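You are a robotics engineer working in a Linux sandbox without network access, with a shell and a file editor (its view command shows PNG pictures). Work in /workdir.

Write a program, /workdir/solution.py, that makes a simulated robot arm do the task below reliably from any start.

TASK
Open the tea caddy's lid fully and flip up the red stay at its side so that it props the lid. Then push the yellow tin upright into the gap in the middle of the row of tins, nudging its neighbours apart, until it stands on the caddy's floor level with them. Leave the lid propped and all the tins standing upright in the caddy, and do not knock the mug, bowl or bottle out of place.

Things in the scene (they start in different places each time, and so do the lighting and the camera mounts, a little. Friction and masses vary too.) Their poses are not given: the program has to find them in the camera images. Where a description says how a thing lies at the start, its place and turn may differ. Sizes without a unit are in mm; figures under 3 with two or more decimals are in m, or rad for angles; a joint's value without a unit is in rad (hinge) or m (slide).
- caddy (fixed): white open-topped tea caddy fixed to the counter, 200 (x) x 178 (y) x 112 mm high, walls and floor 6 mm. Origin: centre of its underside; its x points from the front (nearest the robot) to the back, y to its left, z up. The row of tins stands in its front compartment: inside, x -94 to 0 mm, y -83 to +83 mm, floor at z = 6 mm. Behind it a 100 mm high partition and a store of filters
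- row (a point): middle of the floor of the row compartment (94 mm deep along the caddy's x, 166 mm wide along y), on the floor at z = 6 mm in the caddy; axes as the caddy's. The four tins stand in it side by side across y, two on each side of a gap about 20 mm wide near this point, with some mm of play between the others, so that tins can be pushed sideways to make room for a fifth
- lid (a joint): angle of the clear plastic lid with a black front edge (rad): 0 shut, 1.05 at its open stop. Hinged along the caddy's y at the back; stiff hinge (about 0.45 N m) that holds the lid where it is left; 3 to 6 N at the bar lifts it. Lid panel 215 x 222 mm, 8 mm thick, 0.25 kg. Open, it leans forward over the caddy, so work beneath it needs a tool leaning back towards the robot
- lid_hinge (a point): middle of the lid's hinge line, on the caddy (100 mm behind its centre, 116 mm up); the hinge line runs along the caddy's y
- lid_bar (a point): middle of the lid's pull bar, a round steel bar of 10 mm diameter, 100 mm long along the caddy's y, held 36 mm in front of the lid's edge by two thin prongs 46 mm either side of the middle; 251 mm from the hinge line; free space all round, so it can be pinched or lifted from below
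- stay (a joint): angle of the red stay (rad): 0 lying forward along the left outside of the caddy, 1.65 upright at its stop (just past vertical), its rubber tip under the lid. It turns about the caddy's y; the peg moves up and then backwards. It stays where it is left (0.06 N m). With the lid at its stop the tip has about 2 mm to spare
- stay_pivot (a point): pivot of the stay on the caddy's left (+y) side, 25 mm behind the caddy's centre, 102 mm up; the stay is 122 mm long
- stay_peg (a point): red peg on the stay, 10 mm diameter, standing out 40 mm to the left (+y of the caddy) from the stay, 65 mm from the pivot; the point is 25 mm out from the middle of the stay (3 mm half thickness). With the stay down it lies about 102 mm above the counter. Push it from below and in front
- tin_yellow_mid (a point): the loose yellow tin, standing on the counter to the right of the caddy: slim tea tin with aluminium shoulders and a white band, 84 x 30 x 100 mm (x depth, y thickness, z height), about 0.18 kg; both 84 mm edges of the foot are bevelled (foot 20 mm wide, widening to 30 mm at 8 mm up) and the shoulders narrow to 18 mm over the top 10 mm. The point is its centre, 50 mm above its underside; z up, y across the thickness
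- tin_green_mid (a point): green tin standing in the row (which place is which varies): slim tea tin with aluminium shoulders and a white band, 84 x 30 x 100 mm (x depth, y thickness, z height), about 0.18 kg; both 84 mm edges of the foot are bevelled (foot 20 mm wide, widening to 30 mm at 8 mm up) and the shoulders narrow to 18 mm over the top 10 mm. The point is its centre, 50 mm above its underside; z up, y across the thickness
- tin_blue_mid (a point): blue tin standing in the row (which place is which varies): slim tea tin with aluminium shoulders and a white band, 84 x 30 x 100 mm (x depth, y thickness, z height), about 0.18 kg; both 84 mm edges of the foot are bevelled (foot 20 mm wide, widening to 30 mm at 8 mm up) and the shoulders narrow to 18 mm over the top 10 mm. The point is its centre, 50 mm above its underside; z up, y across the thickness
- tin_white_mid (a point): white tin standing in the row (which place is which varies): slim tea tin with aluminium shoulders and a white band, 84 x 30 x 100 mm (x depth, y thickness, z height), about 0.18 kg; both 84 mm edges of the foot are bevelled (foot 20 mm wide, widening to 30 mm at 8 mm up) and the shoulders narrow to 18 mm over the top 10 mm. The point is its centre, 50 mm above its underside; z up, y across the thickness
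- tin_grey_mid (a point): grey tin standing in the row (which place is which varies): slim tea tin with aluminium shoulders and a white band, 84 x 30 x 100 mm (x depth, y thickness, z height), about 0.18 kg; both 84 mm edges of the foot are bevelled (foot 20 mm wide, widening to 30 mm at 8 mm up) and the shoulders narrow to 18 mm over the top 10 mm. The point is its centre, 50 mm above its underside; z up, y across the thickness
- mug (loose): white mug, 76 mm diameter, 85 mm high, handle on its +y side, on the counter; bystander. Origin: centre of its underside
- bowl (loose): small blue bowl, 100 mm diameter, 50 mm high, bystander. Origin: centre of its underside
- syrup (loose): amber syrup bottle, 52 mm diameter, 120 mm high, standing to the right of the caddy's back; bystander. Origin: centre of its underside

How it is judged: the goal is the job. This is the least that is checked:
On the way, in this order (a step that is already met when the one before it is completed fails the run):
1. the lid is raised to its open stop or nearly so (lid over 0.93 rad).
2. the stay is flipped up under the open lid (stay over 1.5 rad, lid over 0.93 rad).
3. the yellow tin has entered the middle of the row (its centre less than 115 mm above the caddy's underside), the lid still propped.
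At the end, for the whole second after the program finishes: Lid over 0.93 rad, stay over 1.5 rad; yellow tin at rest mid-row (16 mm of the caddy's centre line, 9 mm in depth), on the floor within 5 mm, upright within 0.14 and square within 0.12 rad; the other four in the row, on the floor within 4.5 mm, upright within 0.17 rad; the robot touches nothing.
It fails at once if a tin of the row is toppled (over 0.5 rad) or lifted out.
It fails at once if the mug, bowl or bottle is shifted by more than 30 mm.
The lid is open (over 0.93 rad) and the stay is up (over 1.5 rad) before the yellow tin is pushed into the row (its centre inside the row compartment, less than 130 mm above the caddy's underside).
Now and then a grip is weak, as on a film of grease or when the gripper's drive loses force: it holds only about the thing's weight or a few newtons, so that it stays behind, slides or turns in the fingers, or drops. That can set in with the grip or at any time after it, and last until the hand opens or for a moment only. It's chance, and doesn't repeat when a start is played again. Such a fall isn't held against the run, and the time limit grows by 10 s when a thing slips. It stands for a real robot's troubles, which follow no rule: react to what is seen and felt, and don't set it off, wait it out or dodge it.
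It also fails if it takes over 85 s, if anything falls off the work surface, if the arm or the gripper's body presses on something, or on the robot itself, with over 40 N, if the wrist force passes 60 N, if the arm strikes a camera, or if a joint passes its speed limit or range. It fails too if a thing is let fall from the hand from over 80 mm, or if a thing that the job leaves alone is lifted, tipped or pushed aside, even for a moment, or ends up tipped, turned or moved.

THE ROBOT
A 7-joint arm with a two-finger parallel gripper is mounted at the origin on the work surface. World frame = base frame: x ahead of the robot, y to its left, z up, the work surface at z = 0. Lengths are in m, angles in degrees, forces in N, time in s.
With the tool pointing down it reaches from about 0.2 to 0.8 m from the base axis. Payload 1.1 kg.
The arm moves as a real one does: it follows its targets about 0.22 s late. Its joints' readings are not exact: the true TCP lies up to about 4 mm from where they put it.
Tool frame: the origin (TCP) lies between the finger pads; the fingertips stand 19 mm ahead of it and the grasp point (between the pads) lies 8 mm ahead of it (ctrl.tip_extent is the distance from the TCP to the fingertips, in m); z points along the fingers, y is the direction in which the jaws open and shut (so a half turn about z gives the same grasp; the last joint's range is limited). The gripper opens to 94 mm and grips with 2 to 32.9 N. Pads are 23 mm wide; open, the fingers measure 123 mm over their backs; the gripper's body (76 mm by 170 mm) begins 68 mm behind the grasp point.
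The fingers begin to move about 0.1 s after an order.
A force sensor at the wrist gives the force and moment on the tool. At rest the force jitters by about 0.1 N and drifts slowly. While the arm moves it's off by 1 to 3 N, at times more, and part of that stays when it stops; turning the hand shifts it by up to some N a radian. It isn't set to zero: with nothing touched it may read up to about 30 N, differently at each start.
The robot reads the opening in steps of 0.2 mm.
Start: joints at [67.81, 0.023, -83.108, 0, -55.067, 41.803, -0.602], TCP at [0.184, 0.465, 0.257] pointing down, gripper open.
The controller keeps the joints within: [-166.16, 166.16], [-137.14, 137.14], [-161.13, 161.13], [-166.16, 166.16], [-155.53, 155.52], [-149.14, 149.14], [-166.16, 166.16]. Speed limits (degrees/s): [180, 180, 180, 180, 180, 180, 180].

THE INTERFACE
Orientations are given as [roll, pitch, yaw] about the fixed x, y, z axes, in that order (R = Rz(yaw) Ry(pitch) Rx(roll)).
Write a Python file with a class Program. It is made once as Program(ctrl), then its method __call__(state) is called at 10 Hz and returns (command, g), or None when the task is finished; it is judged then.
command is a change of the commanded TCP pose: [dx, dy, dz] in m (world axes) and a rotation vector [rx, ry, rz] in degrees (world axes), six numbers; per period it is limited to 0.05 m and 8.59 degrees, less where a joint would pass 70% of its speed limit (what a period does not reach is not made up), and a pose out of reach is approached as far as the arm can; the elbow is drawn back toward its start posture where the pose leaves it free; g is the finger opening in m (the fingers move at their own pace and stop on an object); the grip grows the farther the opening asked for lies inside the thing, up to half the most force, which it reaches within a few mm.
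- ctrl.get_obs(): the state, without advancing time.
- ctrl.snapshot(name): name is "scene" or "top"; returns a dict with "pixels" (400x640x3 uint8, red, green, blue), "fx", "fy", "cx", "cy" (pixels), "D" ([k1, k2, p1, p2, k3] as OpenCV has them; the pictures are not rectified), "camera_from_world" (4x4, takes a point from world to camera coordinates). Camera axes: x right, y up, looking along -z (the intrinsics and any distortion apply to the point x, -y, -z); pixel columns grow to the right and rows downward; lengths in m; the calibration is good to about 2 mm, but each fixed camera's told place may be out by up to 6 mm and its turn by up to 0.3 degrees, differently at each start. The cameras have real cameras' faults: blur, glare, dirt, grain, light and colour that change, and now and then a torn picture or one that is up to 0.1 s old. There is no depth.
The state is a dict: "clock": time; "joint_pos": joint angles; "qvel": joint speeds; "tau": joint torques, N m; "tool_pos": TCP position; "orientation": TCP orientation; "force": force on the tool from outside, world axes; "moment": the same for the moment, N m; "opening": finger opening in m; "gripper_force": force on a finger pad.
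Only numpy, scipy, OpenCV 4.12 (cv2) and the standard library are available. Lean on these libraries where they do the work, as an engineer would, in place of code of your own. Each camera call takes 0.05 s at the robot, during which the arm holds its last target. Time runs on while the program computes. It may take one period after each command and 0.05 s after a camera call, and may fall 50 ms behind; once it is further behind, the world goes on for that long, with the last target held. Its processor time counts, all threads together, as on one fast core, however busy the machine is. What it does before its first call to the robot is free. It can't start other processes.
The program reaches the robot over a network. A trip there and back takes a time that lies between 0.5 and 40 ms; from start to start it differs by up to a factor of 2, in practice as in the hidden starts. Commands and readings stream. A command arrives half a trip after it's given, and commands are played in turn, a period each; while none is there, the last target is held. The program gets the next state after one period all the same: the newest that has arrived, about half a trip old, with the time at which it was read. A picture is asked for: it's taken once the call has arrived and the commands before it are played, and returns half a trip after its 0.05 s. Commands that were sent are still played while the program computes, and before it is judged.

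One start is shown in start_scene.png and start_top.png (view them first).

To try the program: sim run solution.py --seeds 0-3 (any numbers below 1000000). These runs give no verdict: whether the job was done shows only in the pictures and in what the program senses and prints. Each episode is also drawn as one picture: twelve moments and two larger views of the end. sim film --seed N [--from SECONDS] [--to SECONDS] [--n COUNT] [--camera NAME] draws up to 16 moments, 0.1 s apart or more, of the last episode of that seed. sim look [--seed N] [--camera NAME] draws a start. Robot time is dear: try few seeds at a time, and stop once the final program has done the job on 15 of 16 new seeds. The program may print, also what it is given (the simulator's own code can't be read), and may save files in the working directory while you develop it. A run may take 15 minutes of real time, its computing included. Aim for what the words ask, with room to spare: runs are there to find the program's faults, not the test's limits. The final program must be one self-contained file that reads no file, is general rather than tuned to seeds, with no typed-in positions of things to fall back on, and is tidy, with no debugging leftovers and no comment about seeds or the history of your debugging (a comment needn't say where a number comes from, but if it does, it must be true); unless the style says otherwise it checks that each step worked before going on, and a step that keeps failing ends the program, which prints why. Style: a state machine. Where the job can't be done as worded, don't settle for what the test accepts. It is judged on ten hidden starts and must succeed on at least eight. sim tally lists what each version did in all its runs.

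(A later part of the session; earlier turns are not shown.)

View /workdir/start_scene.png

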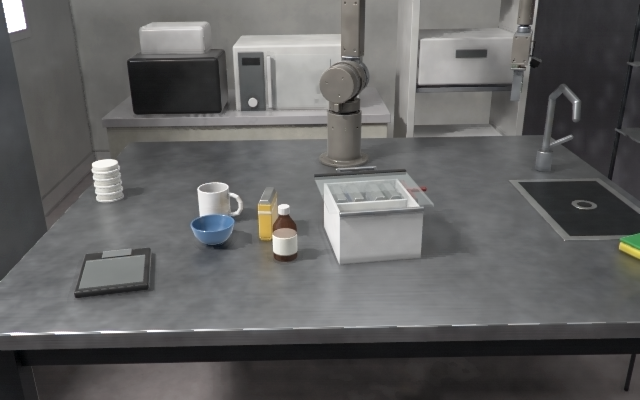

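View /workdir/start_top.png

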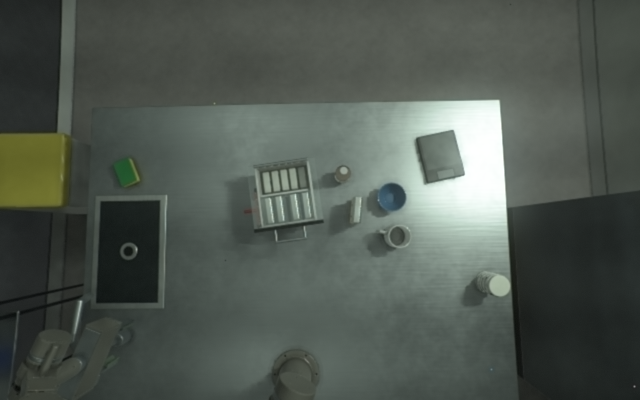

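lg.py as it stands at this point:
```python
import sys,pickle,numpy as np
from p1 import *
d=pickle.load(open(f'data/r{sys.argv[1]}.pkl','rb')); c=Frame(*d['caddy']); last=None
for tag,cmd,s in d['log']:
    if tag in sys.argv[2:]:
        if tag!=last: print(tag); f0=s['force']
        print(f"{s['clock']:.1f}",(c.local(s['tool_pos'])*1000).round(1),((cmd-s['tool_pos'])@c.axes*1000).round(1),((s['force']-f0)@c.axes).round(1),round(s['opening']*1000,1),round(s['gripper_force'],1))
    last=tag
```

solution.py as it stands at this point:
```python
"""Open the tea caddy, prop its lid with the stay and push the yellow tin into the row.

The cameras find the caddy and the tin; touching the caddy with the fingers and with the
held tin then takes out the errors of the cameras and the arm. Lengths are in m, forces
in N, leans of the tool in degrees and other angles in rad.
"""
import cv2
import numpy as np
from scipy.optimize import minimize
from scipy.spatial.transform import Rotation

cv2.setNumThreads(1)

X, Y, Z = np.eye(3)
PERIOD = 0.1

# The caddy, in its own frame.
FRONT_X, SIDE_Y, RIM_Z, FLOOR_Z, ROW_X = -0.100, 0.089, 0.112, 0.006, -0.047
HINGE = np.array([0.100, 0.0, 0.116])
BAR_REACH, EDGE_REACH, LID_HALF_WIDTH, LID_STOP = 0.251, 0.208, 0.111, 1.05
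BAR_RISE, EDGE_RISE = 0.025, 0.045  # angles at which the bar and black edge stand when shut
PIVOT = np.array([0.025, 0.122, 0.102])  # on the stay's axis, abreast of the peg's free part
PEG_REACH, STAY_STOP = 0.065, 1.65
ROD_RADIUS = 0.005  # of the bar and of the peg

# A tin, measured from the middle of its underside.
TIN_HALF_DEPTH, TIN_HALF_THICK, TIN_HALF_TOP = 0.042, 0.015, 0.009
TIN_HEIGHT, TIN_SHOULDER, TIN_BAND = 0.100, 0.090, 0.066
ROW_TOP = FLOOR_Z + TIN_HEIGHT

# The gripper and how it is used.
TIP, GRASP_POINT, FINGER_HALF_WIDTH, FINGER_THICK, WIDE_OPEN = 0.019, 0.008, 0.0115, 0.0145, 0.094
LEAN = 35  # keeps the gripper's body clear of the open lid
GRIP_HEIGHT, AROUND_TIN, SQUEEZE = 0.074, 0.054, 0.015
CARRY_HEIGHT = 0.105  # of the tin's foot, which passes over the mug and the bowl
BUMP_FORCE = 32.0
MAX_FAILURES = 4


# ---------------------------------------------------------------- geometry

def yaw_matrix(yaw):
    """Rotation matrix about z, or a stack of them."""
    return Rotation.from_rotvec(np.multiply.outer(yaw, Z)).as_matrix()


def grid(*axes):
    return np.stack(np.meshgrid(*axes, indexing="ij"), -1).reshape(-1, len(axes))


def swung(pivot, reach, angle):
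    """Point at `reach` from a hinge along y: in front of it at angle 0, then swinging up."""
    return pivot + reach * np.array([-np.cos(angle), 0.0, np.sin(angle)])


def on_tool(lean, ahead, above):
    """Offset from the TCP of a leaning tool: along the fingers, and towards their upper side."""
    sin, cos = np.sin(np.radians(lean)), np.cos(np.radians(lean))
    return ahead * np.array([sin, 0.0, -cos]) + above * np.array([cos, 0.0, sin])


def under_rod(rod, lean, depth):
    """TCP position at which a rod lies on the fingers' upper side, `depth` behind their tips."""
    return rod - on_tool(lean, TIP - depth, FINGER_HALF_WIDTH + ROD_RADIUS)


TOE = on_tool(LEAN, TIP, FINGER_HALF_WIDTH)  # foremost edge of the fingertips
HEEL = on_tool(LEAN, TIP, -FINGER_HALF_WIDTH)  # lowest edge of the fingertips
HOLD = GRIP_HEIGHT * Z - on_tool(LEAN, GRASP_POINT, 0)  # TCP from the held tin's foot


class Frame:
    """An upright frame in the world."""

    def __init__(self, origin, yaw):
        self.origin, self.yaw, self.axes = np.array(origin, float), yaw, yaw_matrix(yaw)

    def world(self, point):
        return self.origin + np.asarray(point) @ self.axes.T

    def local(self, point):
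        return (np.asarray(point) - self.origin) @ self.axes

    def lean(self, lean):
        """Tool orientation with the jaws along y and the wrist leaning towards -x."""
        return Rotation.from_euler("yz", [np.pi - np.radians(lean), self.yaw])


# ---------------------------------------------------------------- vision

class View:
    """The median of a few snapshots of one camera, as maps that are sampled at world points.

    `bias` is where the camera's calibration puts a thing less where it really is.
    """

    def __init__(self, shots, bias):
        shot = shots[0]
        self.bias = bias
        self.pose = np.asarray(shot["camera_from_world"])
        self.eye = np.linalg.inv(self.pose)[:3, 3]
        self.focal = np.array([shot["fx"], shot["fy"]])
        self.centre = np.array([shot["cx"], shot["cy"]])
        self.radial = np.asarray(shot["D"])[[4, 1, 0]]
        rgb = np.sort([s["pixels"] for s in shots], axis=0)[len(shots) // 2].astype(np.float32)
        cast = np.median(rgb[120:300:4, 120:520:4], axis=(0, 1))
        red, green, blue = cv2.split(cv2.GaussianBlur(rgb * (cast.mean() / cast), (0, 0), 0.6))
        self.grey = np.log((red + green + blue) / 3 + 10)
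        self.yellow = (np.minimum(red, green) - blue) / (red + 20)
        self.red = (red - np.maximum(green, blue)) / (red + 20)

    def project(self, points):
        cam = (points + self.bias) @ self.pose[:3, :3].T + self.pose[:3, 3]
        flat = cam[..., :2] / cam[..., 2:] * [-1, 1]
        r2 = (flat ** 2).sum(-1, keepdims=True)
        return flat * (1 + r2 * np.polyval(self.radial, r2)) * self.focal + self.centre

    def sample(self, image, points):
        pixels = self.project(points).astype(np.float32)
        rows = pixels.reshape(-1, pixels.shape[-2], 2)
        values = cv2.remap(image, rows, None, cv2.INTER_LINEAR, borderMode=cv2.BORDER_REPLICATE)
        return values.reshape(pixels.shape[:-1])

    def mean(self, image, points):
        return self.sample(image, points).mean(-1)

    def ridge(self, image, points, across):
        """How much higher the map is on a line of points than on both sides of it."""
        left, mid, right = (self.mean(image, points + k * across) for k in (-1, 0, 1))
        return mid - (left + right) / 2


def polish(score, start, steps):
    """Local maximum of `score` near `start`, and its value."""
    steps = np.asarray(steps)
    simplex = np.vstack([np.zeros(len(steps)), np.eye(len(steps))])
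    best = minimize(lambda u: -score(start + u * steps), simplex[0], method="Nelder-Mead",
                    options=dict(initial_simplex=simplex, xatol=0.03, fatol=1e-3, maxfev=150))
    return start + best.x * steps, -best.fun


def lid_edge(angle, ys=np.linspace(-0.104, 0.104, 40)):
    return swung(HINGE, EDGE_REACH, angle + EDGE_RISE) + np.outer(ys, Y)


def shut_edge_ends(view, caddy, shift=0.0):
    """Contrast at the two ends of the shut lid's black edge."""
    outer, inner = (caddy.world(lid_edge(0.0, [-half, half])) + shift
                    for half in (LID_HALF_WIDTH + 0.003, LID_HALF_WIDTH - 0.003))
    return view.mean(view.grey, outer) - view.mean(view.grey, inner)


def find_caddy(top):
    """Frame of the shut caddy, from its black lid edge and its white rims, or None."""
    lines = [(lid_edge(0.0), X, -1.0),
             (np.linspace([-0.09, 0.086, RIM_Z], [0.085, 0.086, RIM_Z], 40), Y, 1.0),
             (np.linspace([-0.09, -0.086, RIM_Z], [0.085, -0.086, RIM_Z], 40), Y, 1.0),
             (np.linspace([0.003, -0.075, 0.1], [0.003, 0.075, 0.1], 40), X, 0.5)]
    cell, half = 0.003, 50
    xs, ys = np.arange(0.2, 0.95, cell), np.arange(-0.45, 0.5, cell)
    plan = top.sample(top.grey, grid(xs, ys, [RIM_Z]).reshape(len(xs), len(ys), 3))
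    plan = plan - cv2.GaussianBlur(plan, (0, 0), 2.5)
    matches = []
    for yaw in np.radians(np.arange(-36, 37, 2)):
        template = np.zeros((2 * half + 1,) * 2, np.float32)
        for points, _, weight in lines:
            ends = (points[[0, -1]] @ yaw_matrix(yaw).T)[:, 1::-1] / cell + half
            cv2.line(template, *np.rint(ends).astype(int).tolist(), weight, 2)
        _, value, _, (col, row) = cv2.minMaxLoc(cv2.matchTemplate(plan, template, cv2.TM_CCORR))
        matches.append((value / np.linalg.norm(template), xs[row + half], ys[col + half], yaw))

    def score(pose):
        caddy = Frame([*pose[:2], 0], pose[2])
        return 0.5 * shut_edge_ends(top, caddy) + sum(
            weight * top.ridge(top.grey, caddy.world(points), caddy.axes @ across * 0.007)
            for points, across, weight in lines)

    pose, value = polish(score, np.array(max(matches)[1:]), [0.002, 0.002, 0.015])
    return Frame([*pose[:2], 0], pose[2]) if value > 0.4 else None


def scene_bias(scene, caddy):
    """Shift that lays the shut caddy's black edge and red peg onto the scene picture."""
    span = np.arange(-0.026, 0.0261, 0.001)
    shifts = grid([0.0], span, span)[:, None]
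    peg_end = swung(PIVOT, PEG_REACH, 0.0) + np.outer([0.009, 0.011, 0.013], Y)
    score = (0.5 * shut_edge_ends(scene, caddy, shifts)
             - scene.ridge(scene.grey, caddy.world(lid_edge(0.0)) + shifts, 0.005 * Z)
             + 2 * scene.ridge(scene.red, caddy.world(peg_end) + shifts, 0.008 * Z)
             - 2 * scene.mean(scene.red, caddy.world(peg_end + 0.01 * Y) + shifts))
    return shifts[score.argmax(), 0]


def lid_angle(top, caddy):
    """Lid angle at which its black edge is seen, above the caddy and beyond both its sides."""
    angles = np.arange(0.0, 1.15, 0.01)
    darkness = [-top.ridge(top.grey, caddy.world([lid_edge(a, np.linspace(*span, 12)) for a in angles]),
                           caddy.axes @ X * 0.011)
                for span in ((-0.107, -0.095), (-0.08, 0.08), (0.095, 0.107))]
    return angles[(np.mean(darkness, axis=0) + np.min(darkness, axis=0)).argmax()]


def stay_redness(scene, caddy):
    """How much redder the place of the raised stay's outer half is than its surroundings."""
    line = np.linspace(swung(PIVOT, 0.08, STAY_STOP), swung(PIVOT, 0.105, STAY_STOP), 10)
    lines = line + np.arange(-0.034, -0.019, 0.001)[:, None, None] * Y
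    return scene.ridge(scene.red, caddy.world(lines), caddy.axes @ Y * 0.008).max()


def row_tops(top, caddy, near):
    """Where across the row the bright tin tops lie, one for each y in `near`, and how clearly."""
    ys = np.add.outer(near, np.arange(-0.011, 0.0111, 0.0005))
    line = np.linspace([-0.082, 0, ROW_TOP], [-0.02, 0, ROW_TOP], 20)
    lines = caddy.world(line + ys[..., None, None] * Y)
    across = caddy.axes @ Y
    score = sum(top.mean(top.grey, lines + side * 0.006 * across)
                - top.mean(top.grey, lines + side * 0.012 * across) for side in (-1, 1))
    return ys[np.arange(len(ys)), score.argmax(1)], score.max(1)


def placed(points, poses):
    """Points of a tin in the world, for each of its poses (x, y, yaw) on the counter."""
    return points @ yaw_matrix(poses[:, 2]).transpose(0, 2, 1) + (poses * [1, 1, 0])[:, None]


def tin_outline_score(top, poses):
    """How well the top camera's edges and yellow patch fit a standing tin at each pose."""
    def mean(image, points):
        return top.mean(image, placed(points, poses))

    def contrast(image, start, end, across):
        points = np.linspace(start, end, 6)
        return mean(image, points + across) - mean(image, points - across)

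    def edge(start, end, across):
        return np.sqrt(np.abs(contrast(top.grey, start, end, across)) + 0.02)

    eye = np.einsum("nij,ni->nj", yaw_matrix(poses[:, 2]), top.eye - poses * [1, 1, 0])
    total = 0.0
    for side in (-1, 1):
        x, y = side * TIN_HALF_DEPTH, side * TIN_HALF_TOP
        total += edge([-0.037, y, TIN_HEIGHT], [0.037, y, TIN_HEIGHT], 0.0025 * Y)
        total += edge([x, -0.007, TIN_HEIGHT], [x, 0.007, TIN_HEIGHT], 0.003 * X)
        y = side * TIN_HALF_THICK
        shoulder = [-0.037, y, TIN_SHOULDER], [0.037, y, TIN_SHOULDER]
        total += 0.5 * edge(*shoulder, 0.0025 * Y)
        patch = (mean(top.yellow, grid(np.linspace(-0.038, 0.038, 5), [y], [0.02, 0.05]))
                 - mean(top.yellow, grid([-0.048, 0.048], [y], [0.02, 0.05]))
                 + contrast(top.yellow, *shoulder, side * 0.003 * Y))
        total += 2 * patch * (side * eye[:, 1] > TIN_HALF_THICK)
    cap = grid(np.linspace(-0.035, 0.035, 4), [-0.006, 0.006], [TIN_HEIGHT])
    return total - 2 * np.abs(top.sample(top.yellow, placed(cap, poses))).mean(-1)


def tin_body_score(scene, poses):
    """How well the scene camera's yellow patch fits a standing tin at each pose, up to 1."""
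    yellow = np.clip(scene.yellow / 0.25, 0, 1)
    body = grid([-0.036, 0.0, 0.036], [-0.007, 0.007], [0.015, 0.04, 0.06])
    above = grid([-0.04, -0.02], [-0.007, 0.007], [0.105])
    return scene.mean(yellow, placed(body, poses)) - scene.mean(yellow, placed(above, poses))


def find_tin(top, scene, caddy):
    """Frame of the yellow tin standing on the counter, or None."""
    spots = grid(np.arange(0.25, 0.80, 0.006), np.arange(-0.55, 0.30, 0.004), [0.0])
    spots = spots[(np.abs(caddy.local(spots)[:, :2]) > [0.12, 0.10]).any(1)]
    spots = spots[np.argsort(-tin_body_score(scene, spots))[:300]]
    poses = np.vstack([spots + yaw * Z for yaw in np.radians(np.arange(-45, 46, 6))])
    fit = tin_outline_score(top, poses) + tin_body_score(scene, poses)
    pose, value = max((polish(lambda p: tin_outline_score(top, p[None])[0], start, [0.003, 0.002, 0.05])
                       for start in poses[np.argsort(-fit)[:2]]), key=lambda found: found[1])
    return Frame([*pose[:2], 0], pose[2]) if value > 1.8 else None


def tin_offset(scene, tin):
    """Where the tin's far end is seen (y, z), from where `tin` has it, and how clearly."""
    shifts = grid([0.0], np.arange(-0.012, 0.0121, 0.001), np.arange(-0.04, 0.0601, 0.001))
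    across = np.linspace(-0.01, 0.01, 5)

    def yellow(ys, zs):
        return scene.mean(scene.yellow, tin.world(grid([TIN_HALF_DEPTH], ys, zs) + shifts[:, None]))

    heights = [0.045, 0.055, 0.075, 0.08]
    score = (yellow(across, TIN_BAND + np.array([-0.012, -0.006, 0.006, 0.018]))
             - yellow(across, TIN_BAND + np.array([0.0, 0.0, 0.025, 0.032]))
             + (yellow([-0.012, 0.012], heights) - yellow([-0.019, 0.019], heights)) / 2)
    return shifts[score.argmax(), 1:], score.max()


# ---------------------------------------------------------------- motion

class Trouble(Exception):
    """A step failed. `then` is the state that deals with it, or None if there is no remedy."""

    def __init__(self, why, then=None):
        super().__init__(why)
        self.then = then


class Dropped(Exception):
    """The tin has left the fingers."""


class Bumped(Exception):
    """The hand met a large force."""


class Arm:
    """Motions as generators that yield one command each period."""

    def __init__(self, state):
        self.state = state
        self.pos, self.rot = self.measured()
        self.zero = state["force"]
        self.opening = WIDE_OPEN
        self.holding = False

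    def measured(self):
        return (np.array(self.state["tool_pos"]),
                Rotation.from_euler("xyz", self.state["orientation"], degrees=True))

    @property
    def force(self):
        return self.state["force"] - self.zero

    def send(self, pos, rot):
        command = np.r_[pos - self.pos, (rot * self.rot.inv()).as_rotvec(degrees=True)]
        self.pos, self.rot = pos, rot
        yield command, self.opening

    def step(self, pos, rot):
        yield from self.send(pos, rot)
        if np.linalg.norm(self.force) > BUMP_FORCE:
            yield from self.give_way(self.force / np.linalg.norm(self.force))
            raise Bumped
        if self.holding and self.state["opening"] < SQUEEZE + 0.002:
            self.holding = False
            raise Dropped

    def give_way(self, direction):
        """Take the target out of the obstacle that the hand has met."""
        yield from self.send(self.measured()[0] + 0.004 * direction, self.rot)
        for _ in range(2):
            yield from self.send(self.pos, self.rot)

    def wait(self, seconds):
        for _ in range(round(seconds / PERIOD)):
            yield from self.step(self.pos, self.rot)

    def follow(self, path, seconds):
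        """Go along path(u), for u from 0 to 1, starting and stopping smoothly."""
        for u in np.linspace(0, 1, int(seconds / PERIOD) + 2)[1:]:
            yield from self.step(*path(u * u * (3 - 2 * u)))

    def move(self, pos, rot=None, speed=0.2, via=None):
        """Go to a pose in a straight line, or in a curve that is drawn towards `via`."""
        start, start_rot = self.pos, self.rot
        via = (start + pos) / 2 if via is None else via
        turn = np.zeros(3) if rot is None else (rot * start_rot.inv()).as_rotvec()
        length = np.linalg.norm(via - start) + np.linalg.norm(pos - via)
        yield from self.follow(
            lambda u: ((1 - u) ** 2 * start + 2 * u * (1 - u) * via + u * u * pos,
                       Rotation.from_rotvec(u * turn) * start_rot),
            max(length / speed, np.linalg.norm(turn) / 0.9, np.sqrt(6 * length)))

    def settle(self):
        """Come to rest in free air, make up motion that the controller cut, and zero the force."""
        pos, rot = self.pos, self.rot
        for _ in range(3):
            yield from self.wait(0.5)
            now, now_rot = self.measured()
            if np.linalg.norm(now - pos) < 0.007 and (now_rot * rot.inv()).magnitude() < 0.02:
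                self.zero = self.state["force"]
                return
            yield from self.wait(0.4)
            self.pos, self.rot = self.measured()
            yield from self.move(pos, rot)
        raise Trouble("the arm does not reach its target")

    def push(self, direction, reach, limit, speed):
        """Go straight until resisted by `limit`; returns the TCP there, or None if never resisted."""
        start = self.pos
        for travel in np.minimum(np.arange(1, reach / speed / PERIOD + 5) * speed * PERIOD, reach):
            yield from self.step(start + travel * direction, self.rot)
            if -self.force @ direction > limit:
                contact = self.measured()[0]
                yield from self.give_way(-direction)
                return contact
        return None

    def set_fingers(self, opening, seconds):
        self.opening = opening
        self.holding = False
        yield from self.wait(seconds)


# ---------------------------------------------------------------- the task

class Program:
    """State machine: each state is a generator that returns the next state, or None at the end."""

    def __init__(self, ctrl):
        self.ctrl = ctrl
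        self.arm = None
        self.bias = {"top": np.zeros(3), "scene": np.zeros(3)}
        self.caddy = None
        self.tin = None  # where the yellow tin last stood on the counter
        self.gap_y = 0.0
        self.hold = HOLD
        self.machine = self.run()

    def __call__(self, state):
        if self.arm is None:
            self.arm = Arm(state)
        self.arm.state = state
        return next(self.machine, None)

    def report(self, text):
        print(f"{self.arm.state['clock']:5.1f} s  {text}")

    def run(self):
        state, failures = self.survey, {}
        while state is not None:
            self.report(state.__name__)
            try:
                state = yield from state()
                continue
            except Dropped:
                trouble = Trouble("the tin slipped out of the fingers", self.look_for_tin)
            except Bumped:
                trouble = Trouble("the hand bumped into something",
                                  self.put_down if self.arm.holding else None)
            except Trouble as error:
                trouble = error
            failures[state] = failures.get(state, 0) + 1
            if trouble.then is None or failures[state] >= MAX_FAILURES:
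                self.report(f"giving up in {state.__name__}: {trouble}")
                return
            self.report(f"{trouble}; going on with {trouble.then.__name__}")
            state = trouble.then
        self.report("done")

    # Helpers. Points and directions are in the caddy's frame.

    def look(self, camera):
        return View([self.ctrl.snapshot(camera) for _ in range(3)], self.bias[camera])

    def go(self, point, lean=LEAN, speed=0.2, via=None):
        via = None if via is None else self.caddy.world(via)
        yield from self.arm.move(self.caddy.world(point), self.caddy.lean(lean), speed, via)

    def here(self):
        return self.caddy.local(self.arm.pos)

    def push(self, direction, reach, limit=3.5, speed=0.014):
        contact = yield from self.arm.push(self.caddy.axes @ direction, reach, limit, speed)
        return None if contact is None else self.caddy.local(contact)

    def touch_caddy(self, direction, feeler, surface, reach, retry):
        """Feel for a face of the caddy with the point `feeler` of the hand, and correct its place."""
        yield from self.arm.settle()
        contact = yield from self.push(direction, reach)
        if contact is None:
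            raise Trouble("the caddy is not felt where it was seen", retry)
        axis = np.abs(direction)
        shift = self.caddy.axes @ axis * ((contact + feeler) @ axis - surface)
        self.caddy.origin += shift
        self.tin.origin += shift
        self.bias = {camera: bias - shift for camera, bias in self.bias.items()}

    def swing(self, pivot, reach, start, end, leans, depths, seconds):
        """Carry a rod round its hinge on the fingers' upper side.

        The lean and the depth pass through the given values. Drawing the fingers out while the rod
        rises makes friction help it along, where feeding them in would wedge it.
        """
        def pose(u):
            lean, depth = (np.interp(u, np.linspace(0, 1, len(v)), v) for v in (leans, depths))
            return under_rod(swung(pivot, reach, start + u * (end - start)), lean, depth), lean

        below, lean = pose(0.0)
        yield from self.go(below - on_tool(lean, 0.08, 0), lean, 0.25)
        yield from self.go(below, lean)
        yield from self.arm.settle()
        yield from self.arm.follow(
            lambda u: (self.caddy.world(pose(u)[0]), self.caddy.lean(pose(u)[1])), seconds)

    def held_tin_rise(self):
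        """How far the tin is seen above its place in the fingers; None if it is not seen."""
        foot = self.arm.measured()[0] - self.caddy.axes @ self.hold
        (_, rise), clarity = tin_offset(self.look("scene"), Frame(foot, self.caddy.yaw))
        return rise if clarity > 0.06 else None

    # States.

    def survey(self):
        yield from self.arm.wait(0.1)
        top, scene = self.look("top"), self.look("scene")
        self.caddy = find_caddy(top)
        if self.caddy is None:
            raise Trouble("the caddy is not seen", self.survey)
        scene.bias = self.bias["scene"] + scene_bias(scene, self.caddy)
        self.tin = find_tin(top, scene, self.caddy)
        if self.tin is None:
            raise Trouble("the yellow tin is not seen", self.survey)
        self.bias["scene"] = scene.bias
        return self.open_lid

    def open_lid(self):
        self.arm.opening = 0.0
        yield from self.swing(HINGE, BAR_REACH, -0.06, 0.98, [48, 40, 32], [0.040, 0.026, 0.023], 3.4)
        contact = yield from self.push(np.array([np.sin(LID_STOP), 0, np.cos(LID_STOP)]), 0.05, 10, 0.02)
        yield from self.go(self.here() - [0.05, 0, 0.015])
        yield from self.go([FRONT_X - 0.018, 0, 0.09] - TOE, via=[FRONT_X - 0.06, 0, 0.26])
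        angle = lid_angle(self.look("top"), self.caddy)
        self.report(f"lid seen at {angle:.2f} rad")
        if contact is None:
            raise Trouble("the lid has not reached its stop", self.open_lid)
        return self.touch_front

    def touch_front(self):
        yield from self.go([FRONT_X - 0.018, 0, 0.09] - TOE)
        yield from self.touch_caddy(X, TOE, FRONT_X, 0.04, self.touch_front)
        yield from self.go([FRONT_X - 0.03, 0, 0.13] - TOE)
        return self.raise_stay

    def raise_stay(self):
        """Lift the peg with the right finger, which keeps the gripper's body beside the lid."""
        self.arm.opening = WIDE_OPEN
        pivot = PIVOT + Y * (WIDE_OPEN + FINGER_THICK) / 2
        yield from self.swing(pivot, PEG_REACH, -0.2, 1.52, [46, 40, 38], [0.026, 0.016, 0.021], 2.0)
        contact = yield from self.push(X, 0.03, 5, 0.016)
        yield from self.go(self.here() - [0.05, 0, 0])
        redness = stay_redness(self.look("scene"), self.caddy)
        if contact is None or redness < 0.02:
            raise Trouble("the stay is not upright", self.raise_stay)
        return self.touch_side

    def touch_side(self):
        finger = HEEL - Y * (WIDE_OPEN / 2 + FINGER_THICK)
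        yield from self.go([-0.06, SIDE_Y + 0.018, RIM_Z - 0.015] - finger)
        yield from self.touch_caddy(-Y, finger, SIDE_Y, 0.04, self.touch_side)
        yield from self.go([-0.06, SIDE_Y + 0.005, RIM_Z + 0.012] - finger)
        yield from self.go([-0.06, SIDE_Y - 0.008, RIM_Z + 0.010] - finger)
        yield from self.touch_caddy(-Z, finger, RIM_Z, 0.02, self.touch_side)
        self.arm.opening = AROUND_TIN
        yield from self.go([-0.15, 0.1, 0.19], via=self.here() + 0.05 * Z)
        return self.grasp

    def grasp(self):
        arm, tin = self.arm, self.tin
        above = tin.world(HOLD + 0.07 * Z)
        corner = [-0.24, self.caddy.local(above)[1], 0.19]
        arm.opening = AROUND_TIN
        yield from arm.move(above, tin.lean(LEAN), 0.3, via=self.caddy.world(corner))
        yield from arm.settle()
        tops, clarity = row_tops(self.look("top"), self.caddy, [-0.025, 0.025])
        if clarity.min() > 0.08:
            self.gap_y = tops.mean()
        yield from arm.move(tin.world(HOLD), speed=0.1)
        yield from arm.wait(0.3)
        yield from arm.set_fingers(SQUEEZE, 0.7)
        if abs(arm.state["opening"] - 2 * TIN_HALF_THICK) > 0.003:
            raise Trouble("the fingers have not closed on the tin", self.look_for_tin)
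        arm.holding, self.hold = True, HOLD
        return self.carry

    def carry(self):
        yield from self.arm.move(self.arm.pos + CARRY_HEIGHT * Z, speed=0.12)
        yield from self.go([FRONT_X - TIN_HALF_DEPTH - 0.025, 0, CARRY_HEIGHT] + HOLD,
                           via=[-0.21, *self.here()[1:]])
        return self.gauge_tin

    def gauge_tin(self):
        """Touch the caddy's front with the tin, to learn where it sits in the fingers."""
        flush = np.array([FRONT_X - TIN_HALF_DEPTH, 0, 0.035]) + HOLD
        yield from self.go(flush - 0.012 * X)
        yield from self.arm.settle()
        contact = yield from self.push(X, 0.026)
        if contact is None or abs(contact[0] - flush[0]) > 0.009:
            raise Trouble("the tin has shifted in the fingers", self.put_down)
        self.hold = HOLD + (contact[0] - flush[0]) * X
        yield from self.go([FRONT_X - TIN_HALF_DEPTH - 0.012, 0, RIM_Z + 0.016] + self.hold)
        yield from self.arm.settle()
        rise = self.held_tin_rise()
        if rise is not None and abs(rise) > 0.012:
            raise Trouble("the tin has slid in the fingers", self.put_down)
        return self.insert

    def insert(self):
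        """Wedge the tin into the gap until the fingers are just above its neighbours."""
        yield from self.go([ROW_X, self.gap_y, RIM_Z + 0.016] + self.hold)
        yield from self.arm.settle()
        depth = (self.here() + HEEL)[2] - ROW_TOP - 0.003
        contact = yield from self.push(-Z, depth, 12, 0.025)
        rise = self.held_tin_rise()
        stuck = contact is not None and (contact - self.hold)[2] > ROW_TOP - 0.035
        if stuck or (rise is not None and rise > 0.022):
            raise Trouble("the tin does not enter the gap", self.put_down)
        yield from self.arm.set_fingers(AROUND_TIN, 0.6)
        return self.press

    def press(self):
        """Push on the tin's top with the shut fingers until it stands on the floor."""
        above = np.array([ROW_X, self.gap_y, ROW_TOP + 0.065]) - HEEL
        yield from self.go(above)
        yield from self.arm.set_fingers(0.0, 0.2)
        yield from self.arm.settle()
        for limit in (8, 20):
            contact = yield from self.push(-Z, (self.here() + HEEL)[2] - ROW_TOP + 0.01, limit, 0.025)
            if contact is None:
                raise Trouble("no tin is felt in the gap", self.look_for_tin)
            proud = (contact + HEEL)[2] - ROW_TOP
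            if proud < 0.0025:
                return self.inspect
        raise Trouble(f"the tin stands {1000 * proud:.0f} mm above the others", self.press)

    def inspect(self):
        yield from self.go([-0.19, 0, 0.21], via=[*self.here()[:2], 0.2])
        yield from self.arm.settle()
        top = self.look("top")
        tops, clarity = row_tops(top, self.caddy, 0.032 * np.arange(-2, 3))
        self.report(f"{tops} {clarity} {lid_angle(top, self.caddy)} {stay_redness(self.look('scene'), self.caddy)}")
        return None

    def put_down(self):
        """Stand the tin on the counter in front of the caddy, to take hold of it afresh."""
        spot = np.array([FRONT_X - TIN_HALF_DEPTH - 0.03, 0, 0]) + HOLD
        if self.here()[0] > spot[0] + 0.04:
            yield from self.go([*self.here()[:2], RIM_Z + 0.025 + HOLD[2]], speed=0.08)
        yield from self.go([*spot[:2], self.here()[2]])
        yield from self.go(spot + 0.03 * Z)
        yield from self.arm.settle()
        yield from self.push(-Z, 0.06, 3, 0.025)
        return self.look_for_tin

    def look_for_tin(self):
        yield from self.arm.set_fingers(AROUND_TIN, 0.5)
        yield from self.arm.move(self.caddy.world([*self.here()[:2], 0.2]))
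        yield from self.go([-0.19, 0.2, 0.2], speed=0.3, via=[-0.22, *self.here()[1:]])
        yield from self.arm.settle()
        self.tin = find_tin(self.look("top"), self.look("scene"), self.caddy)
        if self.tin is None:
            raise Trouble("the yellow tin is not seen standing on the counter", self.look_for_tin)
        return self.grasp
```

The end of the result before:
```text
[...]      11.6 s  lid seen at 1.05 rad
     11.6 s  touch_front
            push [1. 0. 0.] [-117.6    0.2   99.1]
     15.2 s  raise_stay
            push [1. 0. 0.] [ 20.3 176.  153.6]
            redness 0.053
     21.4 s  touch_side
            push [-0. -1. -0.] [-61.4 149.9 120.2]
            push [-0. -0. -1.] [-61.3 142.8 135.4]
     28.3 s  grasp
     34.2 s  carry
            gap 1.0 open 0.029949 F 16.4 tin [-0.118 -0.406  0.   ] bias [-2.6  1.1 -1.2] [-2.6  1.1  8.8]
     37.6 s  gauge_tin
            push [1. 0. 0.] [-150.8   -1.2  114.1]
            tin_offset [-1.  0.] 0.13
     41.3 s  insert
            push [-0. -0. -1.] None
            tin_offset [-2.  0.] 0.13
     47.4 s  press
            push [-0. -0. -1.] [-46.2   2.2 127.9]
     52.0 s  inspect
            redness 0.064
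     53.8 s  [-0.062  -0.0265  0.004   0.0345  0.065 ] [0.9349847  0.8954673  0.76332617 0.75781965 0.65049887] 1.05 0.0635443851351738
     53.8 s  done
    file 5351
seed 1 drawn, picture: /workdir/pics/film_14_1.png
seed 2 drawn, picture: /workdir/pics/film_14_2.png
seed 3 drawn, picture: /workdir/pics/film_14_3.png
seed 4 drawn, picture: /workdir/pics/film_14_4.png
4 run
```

```bash
cd /workdir; cat > sm.py <<'E'
import sys,pickle,numpy as np
from solution import *
np.set_printoptions(suppress=True,linewidth=200,legacy='1.25')
for k in sys.argv[1:]:
    d=pickle.load(open(f'data/r{k}.pkl','rb')); L=d['log']; out={}; last=None
    for i,(tag,cmd,s) in enumerate(L):
        if tag!=last: f0=L[max(i-1,0)][2]['force'] if tag in('survey','open_lid','raise_stay','grasp','carry','insert','press','look_for_tin') else f0
        last=tag; f=np.linalg.norm(s['force']-f0); v=abs(s['qvel']).max()
        o=out.setdefault(tag,[0,0,0,0])
        if f>o[0]: o[:2]=round(f),round(s['clock'],1)
        if v>o[2]: o[2:]=round(v),round(s['clock'],1)
    print(k,out,'qmax',abs(np.array([s['joint_pos'] for _,_,s in L])).max(0).round())
E
python3 sm.py 6959 8193 1958 5351; python3 lg.py 1958 open_lid | cut -c1-100 | sed -n '20,100p'
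```

View /workdir/pics/film_14_2.png

```text
6959 {'survey': [0, 0, 0, 0.0], 'open_lid': [28, 9.3, 61, 2.0], 'touch_front': [17, 14.1, 20, 14.7], 'raise_stay': [8, 20.2, 77, 15.6], 'touch_side': [11, 27.5, 36, 28.6], 'grasp': [3, 29.6, 117, 29.6], 'carry': [5, 36.2, 72, 37.0], 'gauge_tin': [10, 40.0, 41, 37.4], 'insert': [2, 47.2, 33, 42.4], 'press': [21, 52.0, 11, 48.1], 'inspect': [11, 52.2, 47, 53.3], 'done': [0, 53.9, 1, 53.9]} qmax [ 68.  64. 152.  59.  58.  42.  83.]
8193 {'survey': [0, 0, 0, 0.0], 'open_lid': [23, 9.2, 50, 2.0], 'touch_front': [13, 13.4, 19, 14.0], 'raise_stay': [10, 19.6, 66, 14.8], 'touch_side': [10, 26.5, 34, 27.5], 'grasp': [5, 33.0, 124, 28.5], 'carry': [7, 33.6, 118, 35.3], 'gauge_tin': [8, 38.0, 81, 35.6], 'insert': [2, 45.1, 32, 40.4], 'press': [14, 50.0, 12, 46.0], 'inspect': [15, 50.1, 45, 51.2], 'done': [1, 51.8, 1, 51.8]} qmax [ 68.  56. 151.  59.  60.  42.  87.]
1958 {'survey': [0, 0, 0, 0.0], 'open_lid': [26, 9.6, 59, 2.2], 'touch_front': [12, 14.1, 20, 14.8], 'raise_stay': [27, 16.1, 87, 15.7], 'touch_side': [11, 26.8, 38, 27.8], 'grasp': [2, 28.9, 121, 28.6], 'carry': [5, 34.1, 80, 36.8], 'gauge_tin': [10, 39.6, 57, 37.1], 'insert': [2, 47.1, 34, 42.1], 'press': [15, 51.6, 12, 47.8], 'inspect': [17, 51.8, 48, 52.9], 'done': [0, 53.5, 1, 53.5]} qmax [ 68.  70. 152.  57.  66.  42.  79.]
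5351 {'survey': [0, 0, 0, 0.0], 'open_lid': [23, 9.6, 52, 2.6], 'touch_front': [17, 14.3, 18, 15.1], 'raise_stay': [9, 20.8, 55, 15.8], 'touch_side': [10, 27.2, 32, 28.2], 'grasp': [3, 29.3, 122, 29.4], 'carry': [5, 37.1, 99, 37.1], 'gauge_tin': [11, 39.8, 40, 37.6], 'insert': [2, 47.0, 29, 42.3], 'press': [17, 52.0, 12, 48.0], 'inspect': [12, 52.0, 41, 53.0], 'done': [1, 53.8, 1, 53.8]} qmax [ 68.  45. 147.  58.  57.  42.  88.]
2.8 [-234.7   82.2  155.8] [ 25.6 -71.7 -25.2] [ 0.4 -1.7 -0. ] 0.4 0.0
2.9 [-225.4   59.7  148.7] [ 19.8 -57.6 -20.6] [-1.1 -0.9 -1. ] 0.4 0.0
3.0 [-217.6   40.   142.7] [ 13.2 -40.9 -15.4] [-0.4 -1.2 -0. ] 0.4 0.0
3.1 [-211.7   23.9  137.6] [ 10.7 -24.7 -13.3] [-1.8 -1.3 -0. ] 0.4 0.0
3.2 [-207.9   11.9  134. ] [ 15.4 -12.7 -17.4] [-0.4 -1.6  0.1] 0.4 0.0
3.3 [-205.2    4.6  132.9] [ 24.3  -5.4 -26.7] [-0.3 -1.6  0.4] 0.4 0.0
3.4 [-200.2    1.8  131.3] [ 31.9  -2.6 -36.5] [-0.8 -1.4  0.8] 0.4 0.0
3.5 [-193.4    0.6  125. ] [ 36.7  -1.5 -40.6] [-0.9 -1.5  0.9] 0.4 0.0
3.6 [-1.838e+02  1.000e-01  1.165e+02] [ 35.6  -0.9 -39.8] [-0.9 -1.1  1.4] 0.4 0.0
3.7 [-173.3    0.2  105.2] [ 28.4  -1.1 -31.4] [ 0.5 -1.   0.9] 0.4 0.0
3.8 [-164.4    1.1   91.4] [ 19.5  -2.  -17.7] [ 0.5 -0.   0.4] 0.4 0.0
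3.9 [-158.     0.9   79.4] [13.1 -1.7 -5.6] [ 0.1 -1.1  0.4] 0.4 0.0
4.0 [-153.1    0.8   73.5] [ 8.2 -1.6  0.3] [ 0.1 -1.6  0.7] 0.4 0.0
4.1 [-149.7    0.6   72.3] [ 4.8 -1.4  1.5] [-0.2 -1.2  0.6] 0.4 0.0
4.2 [-147.     0.3   73.6] [ 2.1 -1.1  0.1] [ 0.5 -1.1  0.5] 0.4 0.0
4.3 [-145.6   -0.    74.5] [ 0.6 -0.8 -0.1] [-0.1 -1.1  0.7] 0.4 0.0
4.4 [-145.1   -0.2   74.7] [-0.2 -0.6  1.7] [-0.3 -1.2  0.7] 0.4 0.0
4.5 [-144.9   -0.4   74.8] [-0.8 -0.5  4.8] [-0.5 -1.1  0.5] 0.4 0.0
4.6 [-144.3   -0.6   75.8] [-2.  -0.3  8.1] [-0.4 -1.1  0.6] 0.4 0.0
4.7 [-143.5   -1.1   77.6] [-3.4  0.3 11.6] [ 0.  -1.   0.9] 0.4 0.0
4.8 [-145.1   -1.3   77.9] [-2.3  0.5 17.6] [-0.3 -1.1 -0.4] 0.4 0.0
4.9 [-146.1   -1.    81.1] [-1.8  0.2 21.7] [-0.5 -0.8 -0. ] 0.4 0.0
5.0 [-146.4   -0.9   86.7] [-1.8  0.  24.1] [-0.2 -1.4  0.1] 0.4 0.0
5.1 [-146.8   -0.8   93.1] [-1.6 -0.1 26.5] [-0.3 -1.8  0.3] 0.4 0.0
5.2 [-147.2   -0.7  100.2] [-0.9 -0.1 28.9] [-0.3 -1.4  0.1] 0.4 0.1
5.3 [-148.9   -0.8  105.9] [ 1.4 -0.  33.2] [ 0.2 -1.2 -3.3] 0.4 1.0
5.4 [-148.7   -0.8  114.6] [ 2.3 -0.1 35. ] [ 0.  -1.  -2.2] 0.4 1.0
5.5 [-148.1   -0.7  124.4] [ 3.1 -0.1 36. ] [-0.3 -1.6 -2.8] 0.4 1.0
5.6 [-147.3   -0.7  134.7] [ 4.4 -0.2 36.7] [-0.  -1.3 -2.6] 0.4 1.0
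5.7 [-146.    -0.6  146.7] [ 5.6 -0.3 35.9] [-0.7 -0.4 -2. ] 0.4 1.0
5.8 [-144.3   -0.5  158.8] [ 6.9 -0.3 35.1] [-0.3 -1.2 -2.9] 0.4 1.0
5.9 [-142.8   -0.5  169.7] [ 8.9 -0.4 35.3] [-1.3 -0.7 -2.6] 0.4 1.0
6.0 [-140.7   -0.5  180.7] [11.1 -0.4 35. ] [-1.2 -1.2 -3. ] 0.4 1.0
6.1 [-138.2   -0.5  191.8] [13.6 -0.4 33.9] [-0.1 -1.7 -2.5] 0.4 1.0
6.2 [-135.    -0.5  203. ] [15.9 -0.4 32.5] [-0.8 -1.9 -2.5] 0.4 1.0
6.3 [-131.2   -0.5  213.9] [17.8 -0.4 31. ] [-0.8 -0.9 -2.5] 0.4 1.0
6.4 [-127.2   -0.5  223.9] [19.7 -0.4 29.7] [ 0.3 -0.3 -3.5] 0.4 1.0
6.5 [-123.    -0.5  233.3] [21.6 -0.3 28.6] [-0.7 -1.2 -2.4] 0.4 1.0
6.6 [-118.6   -0.5  242. ] [23.5 -0.3 27.6] [-0.5 -1.1 -1.7] 0.4 1.1
6.7 [-113.    -0.5  251.1] [24.  -0.3 25.7] [-0.7 -0.3 -2.9] 0.4 1.0
6.8 [-107.1   -0.5  259.7] [24.2 -0.3 23.5] [-0.2 -1.1 -3.2] 0.4 1.1
6.9 [-101.    -0.5  267.8] [24.  -0.3 21.3] [-0.3 -1.1 -3.4] 0.4 1.1
7.0 [-95.   -0.5 275.3] [23.4 -0.3 19. ] [ 0.1 -1.2 -3. ] 0.4 1.1
7.1 [-89.   -0.5 282.1] [22.4 -0.3 16.6] [ 0.2 -0.7 -3. ] 0.4 1.1
7.2 [-83.1  -0.5 288.4] [21.1 -0.3 14.2] [-0.7 -1.4 -3.1] 0.4 1.1
7.3 [-77.4  -0.5 294. ] [19.2 -0.3 11.8] [-1.1 -1.3 -2.6] 0.4 1.2
7.4 [-71.   -0.6 299.3] [16.1 -0.3  8.9] [-4.1 -1.1  0.6] 0.4 1.4
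7.5 [-65.3  -0.6 303.4] [12.8 -0.3  6.6] [-3.2 -1.3  1.4] 0.4 1.4
7.6 [-60.9  -0.5 305.9] [ 9.8 -0.3  5.2] [-4.  -1.4  1.4] 0.4 1.3
7.7 [-57.2  -0.5 307.9] [ 6.6 -0.3  3.5] [-3.8 -1.6  1.1] 0.4 1.3
7.8 [-54.3  -0.5 309.7] [ 5.4 -0.3  2.7] [-4.  -2.   1.4] 0.4 1.3
7.9 [-52.3  -0.5 311. ] [ 5.2 -0.3  2.4] [-3.9 -1.5  1.7] 0.4 1.3
8.0 [-51.   -0.5 311.9] [ 5.6 -0.3  2.5] [-4.  -1.3  1.4] 0.4 1.3
8.1 [-49.5  -0.5 312.9] [ 5.8 -0.3  2.5] [-3.5 -1.4  1.2] 0.4 1.2
8.2 [-47.9  -0.5 313.8] [ 5.9 -0.3  2.6] [-3.9 -1.6  1. ] 0.4 1.2
8.3 [-46.2  -0.5 314.7] [ 6.  -0.4  2.7] [-3.8 -1.2  1.6] 0.4 1.2
8.4 [-44.4  -0.5 315.7] [ 5.9 -0.4  2.7] [-3.7 -1.8  1.3] 0.4 1.2
8.5 [-42.7  -0.5 316.7] [ 5.9 -0.4  2.7] [-3.4 -1.4  1.2] 0.4 1.2
8.6 [-40.9  -0.5 317.7] [ 5.9 -0.4  2.7] [-3.3 -1.2  1.2] 0.4 1.2
8.7 [-39.2  -0.5 318.7] [ 5.9 -0.4  2.7] [-3.4 -1.2  1.1] 0.4 1.2
8.8 [-37.5  -0.5 319.7] [ 5.9 -0.4  2.7] [-3.5 -1.2  1.1] 0.4 1.1
8.9 [-35.7  -0.5 320.7] [ 5.9 -0.4  2.7] [-3.2 -1.5  0.8] 0.4 1.1
9.0 [-34.   -0.5 321.7] [ 5.9 -0.4  2.7] [-2.9 -1.5  1. ] 0.4 1.1
9.1 [-32.2  -0.5 322.7] [ 5.9 -0.4  2.7] [-2.8 -1.1  1. ] 0.4 1.1
9.2 [-31.3  -0.5 323.2] [ 6.7 -0.4  3.2] [-7.5 -1.3  2.2] 0.4 2.5
9.3 [-31.1  -0.5 323.2] [ 8.3 -0.4  4.1] [-13.1  -1.3   3.7] 0.4 4.6
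9.4 [-31.   -0.5 323.3] [-3.5 -0.  -2. ] [-18.6  -1.3   4.9] 0.4 6.7
9.5 [-30.9  -0.5 323.3] [-3.6 -0.  -2. ] [-23.9  -1.5   6.4] 0.4 8.7
9.6 [-30.9  -0.5 323.4] [-3.6 -0.  -2.1] [-24.7  -1.3   6.4] 0.4 9.0
9.7 [-31.2  -0.5 323.4] [-7.   0.  -3.2] [-12.3  -1.3   2.3] 0.4 4.6
9.8 [-31.4  -0.5 323.3] [-16.    0.   -5.9] [-4.5 -1.1  0.7] 0.4 1.7
9.9 [-31.6  -0.5 323.3] [-27.9  -0.   -9.5] [-0.8 -1.4  0.4] 0.4 0.4
10.0 [-34.3  -0.5 322.6] [-37.2   0.  -12.4] [ 0.2 -1.3 -0.2] 0.4 0.0
10.1 [-41.   -0.7 321.1] [-39.7   0.2 -13.7] [ 0.6 -0.8  0.4] 0.4 0.0
10.2 [-51.4  -0.9 318.5] [-33.1   0.4 -12.2] [-0.1 -1.   0.7] 0.4 0.0
10.3 [-62.2  -1.1 315.8] [-24.8   0.6 -11.1] [-0.4 -1.9  1. ] 0.4 0.0
10.4 [-71.5  -1.3 313.2] [-22.    0.8 -13.4] [-0.2 -0.8 -0.1] 0.4 0.0
10.5 [-78.2  -1.5 310.9] [-24.6   0.9 -19.4] [-0.9 -1.1  1. ] 0.4 0.0
10.6 [-83.5  -2.  307.6] [-29.6   1.4 -28.4] [ 0.1 -1.6  0.5] 0.4 0.0
10.7 [-89.9  -1.4 302.6] [-33.2   0.8 -39.9] [ 0.5 -1.3  0.4] 0.4 0.0
10.8 [-98.1  -0.8 295.4] [-33.4   0.1 -53.1] [-0.3 -0.8  0.5] 0.4 0.0
```

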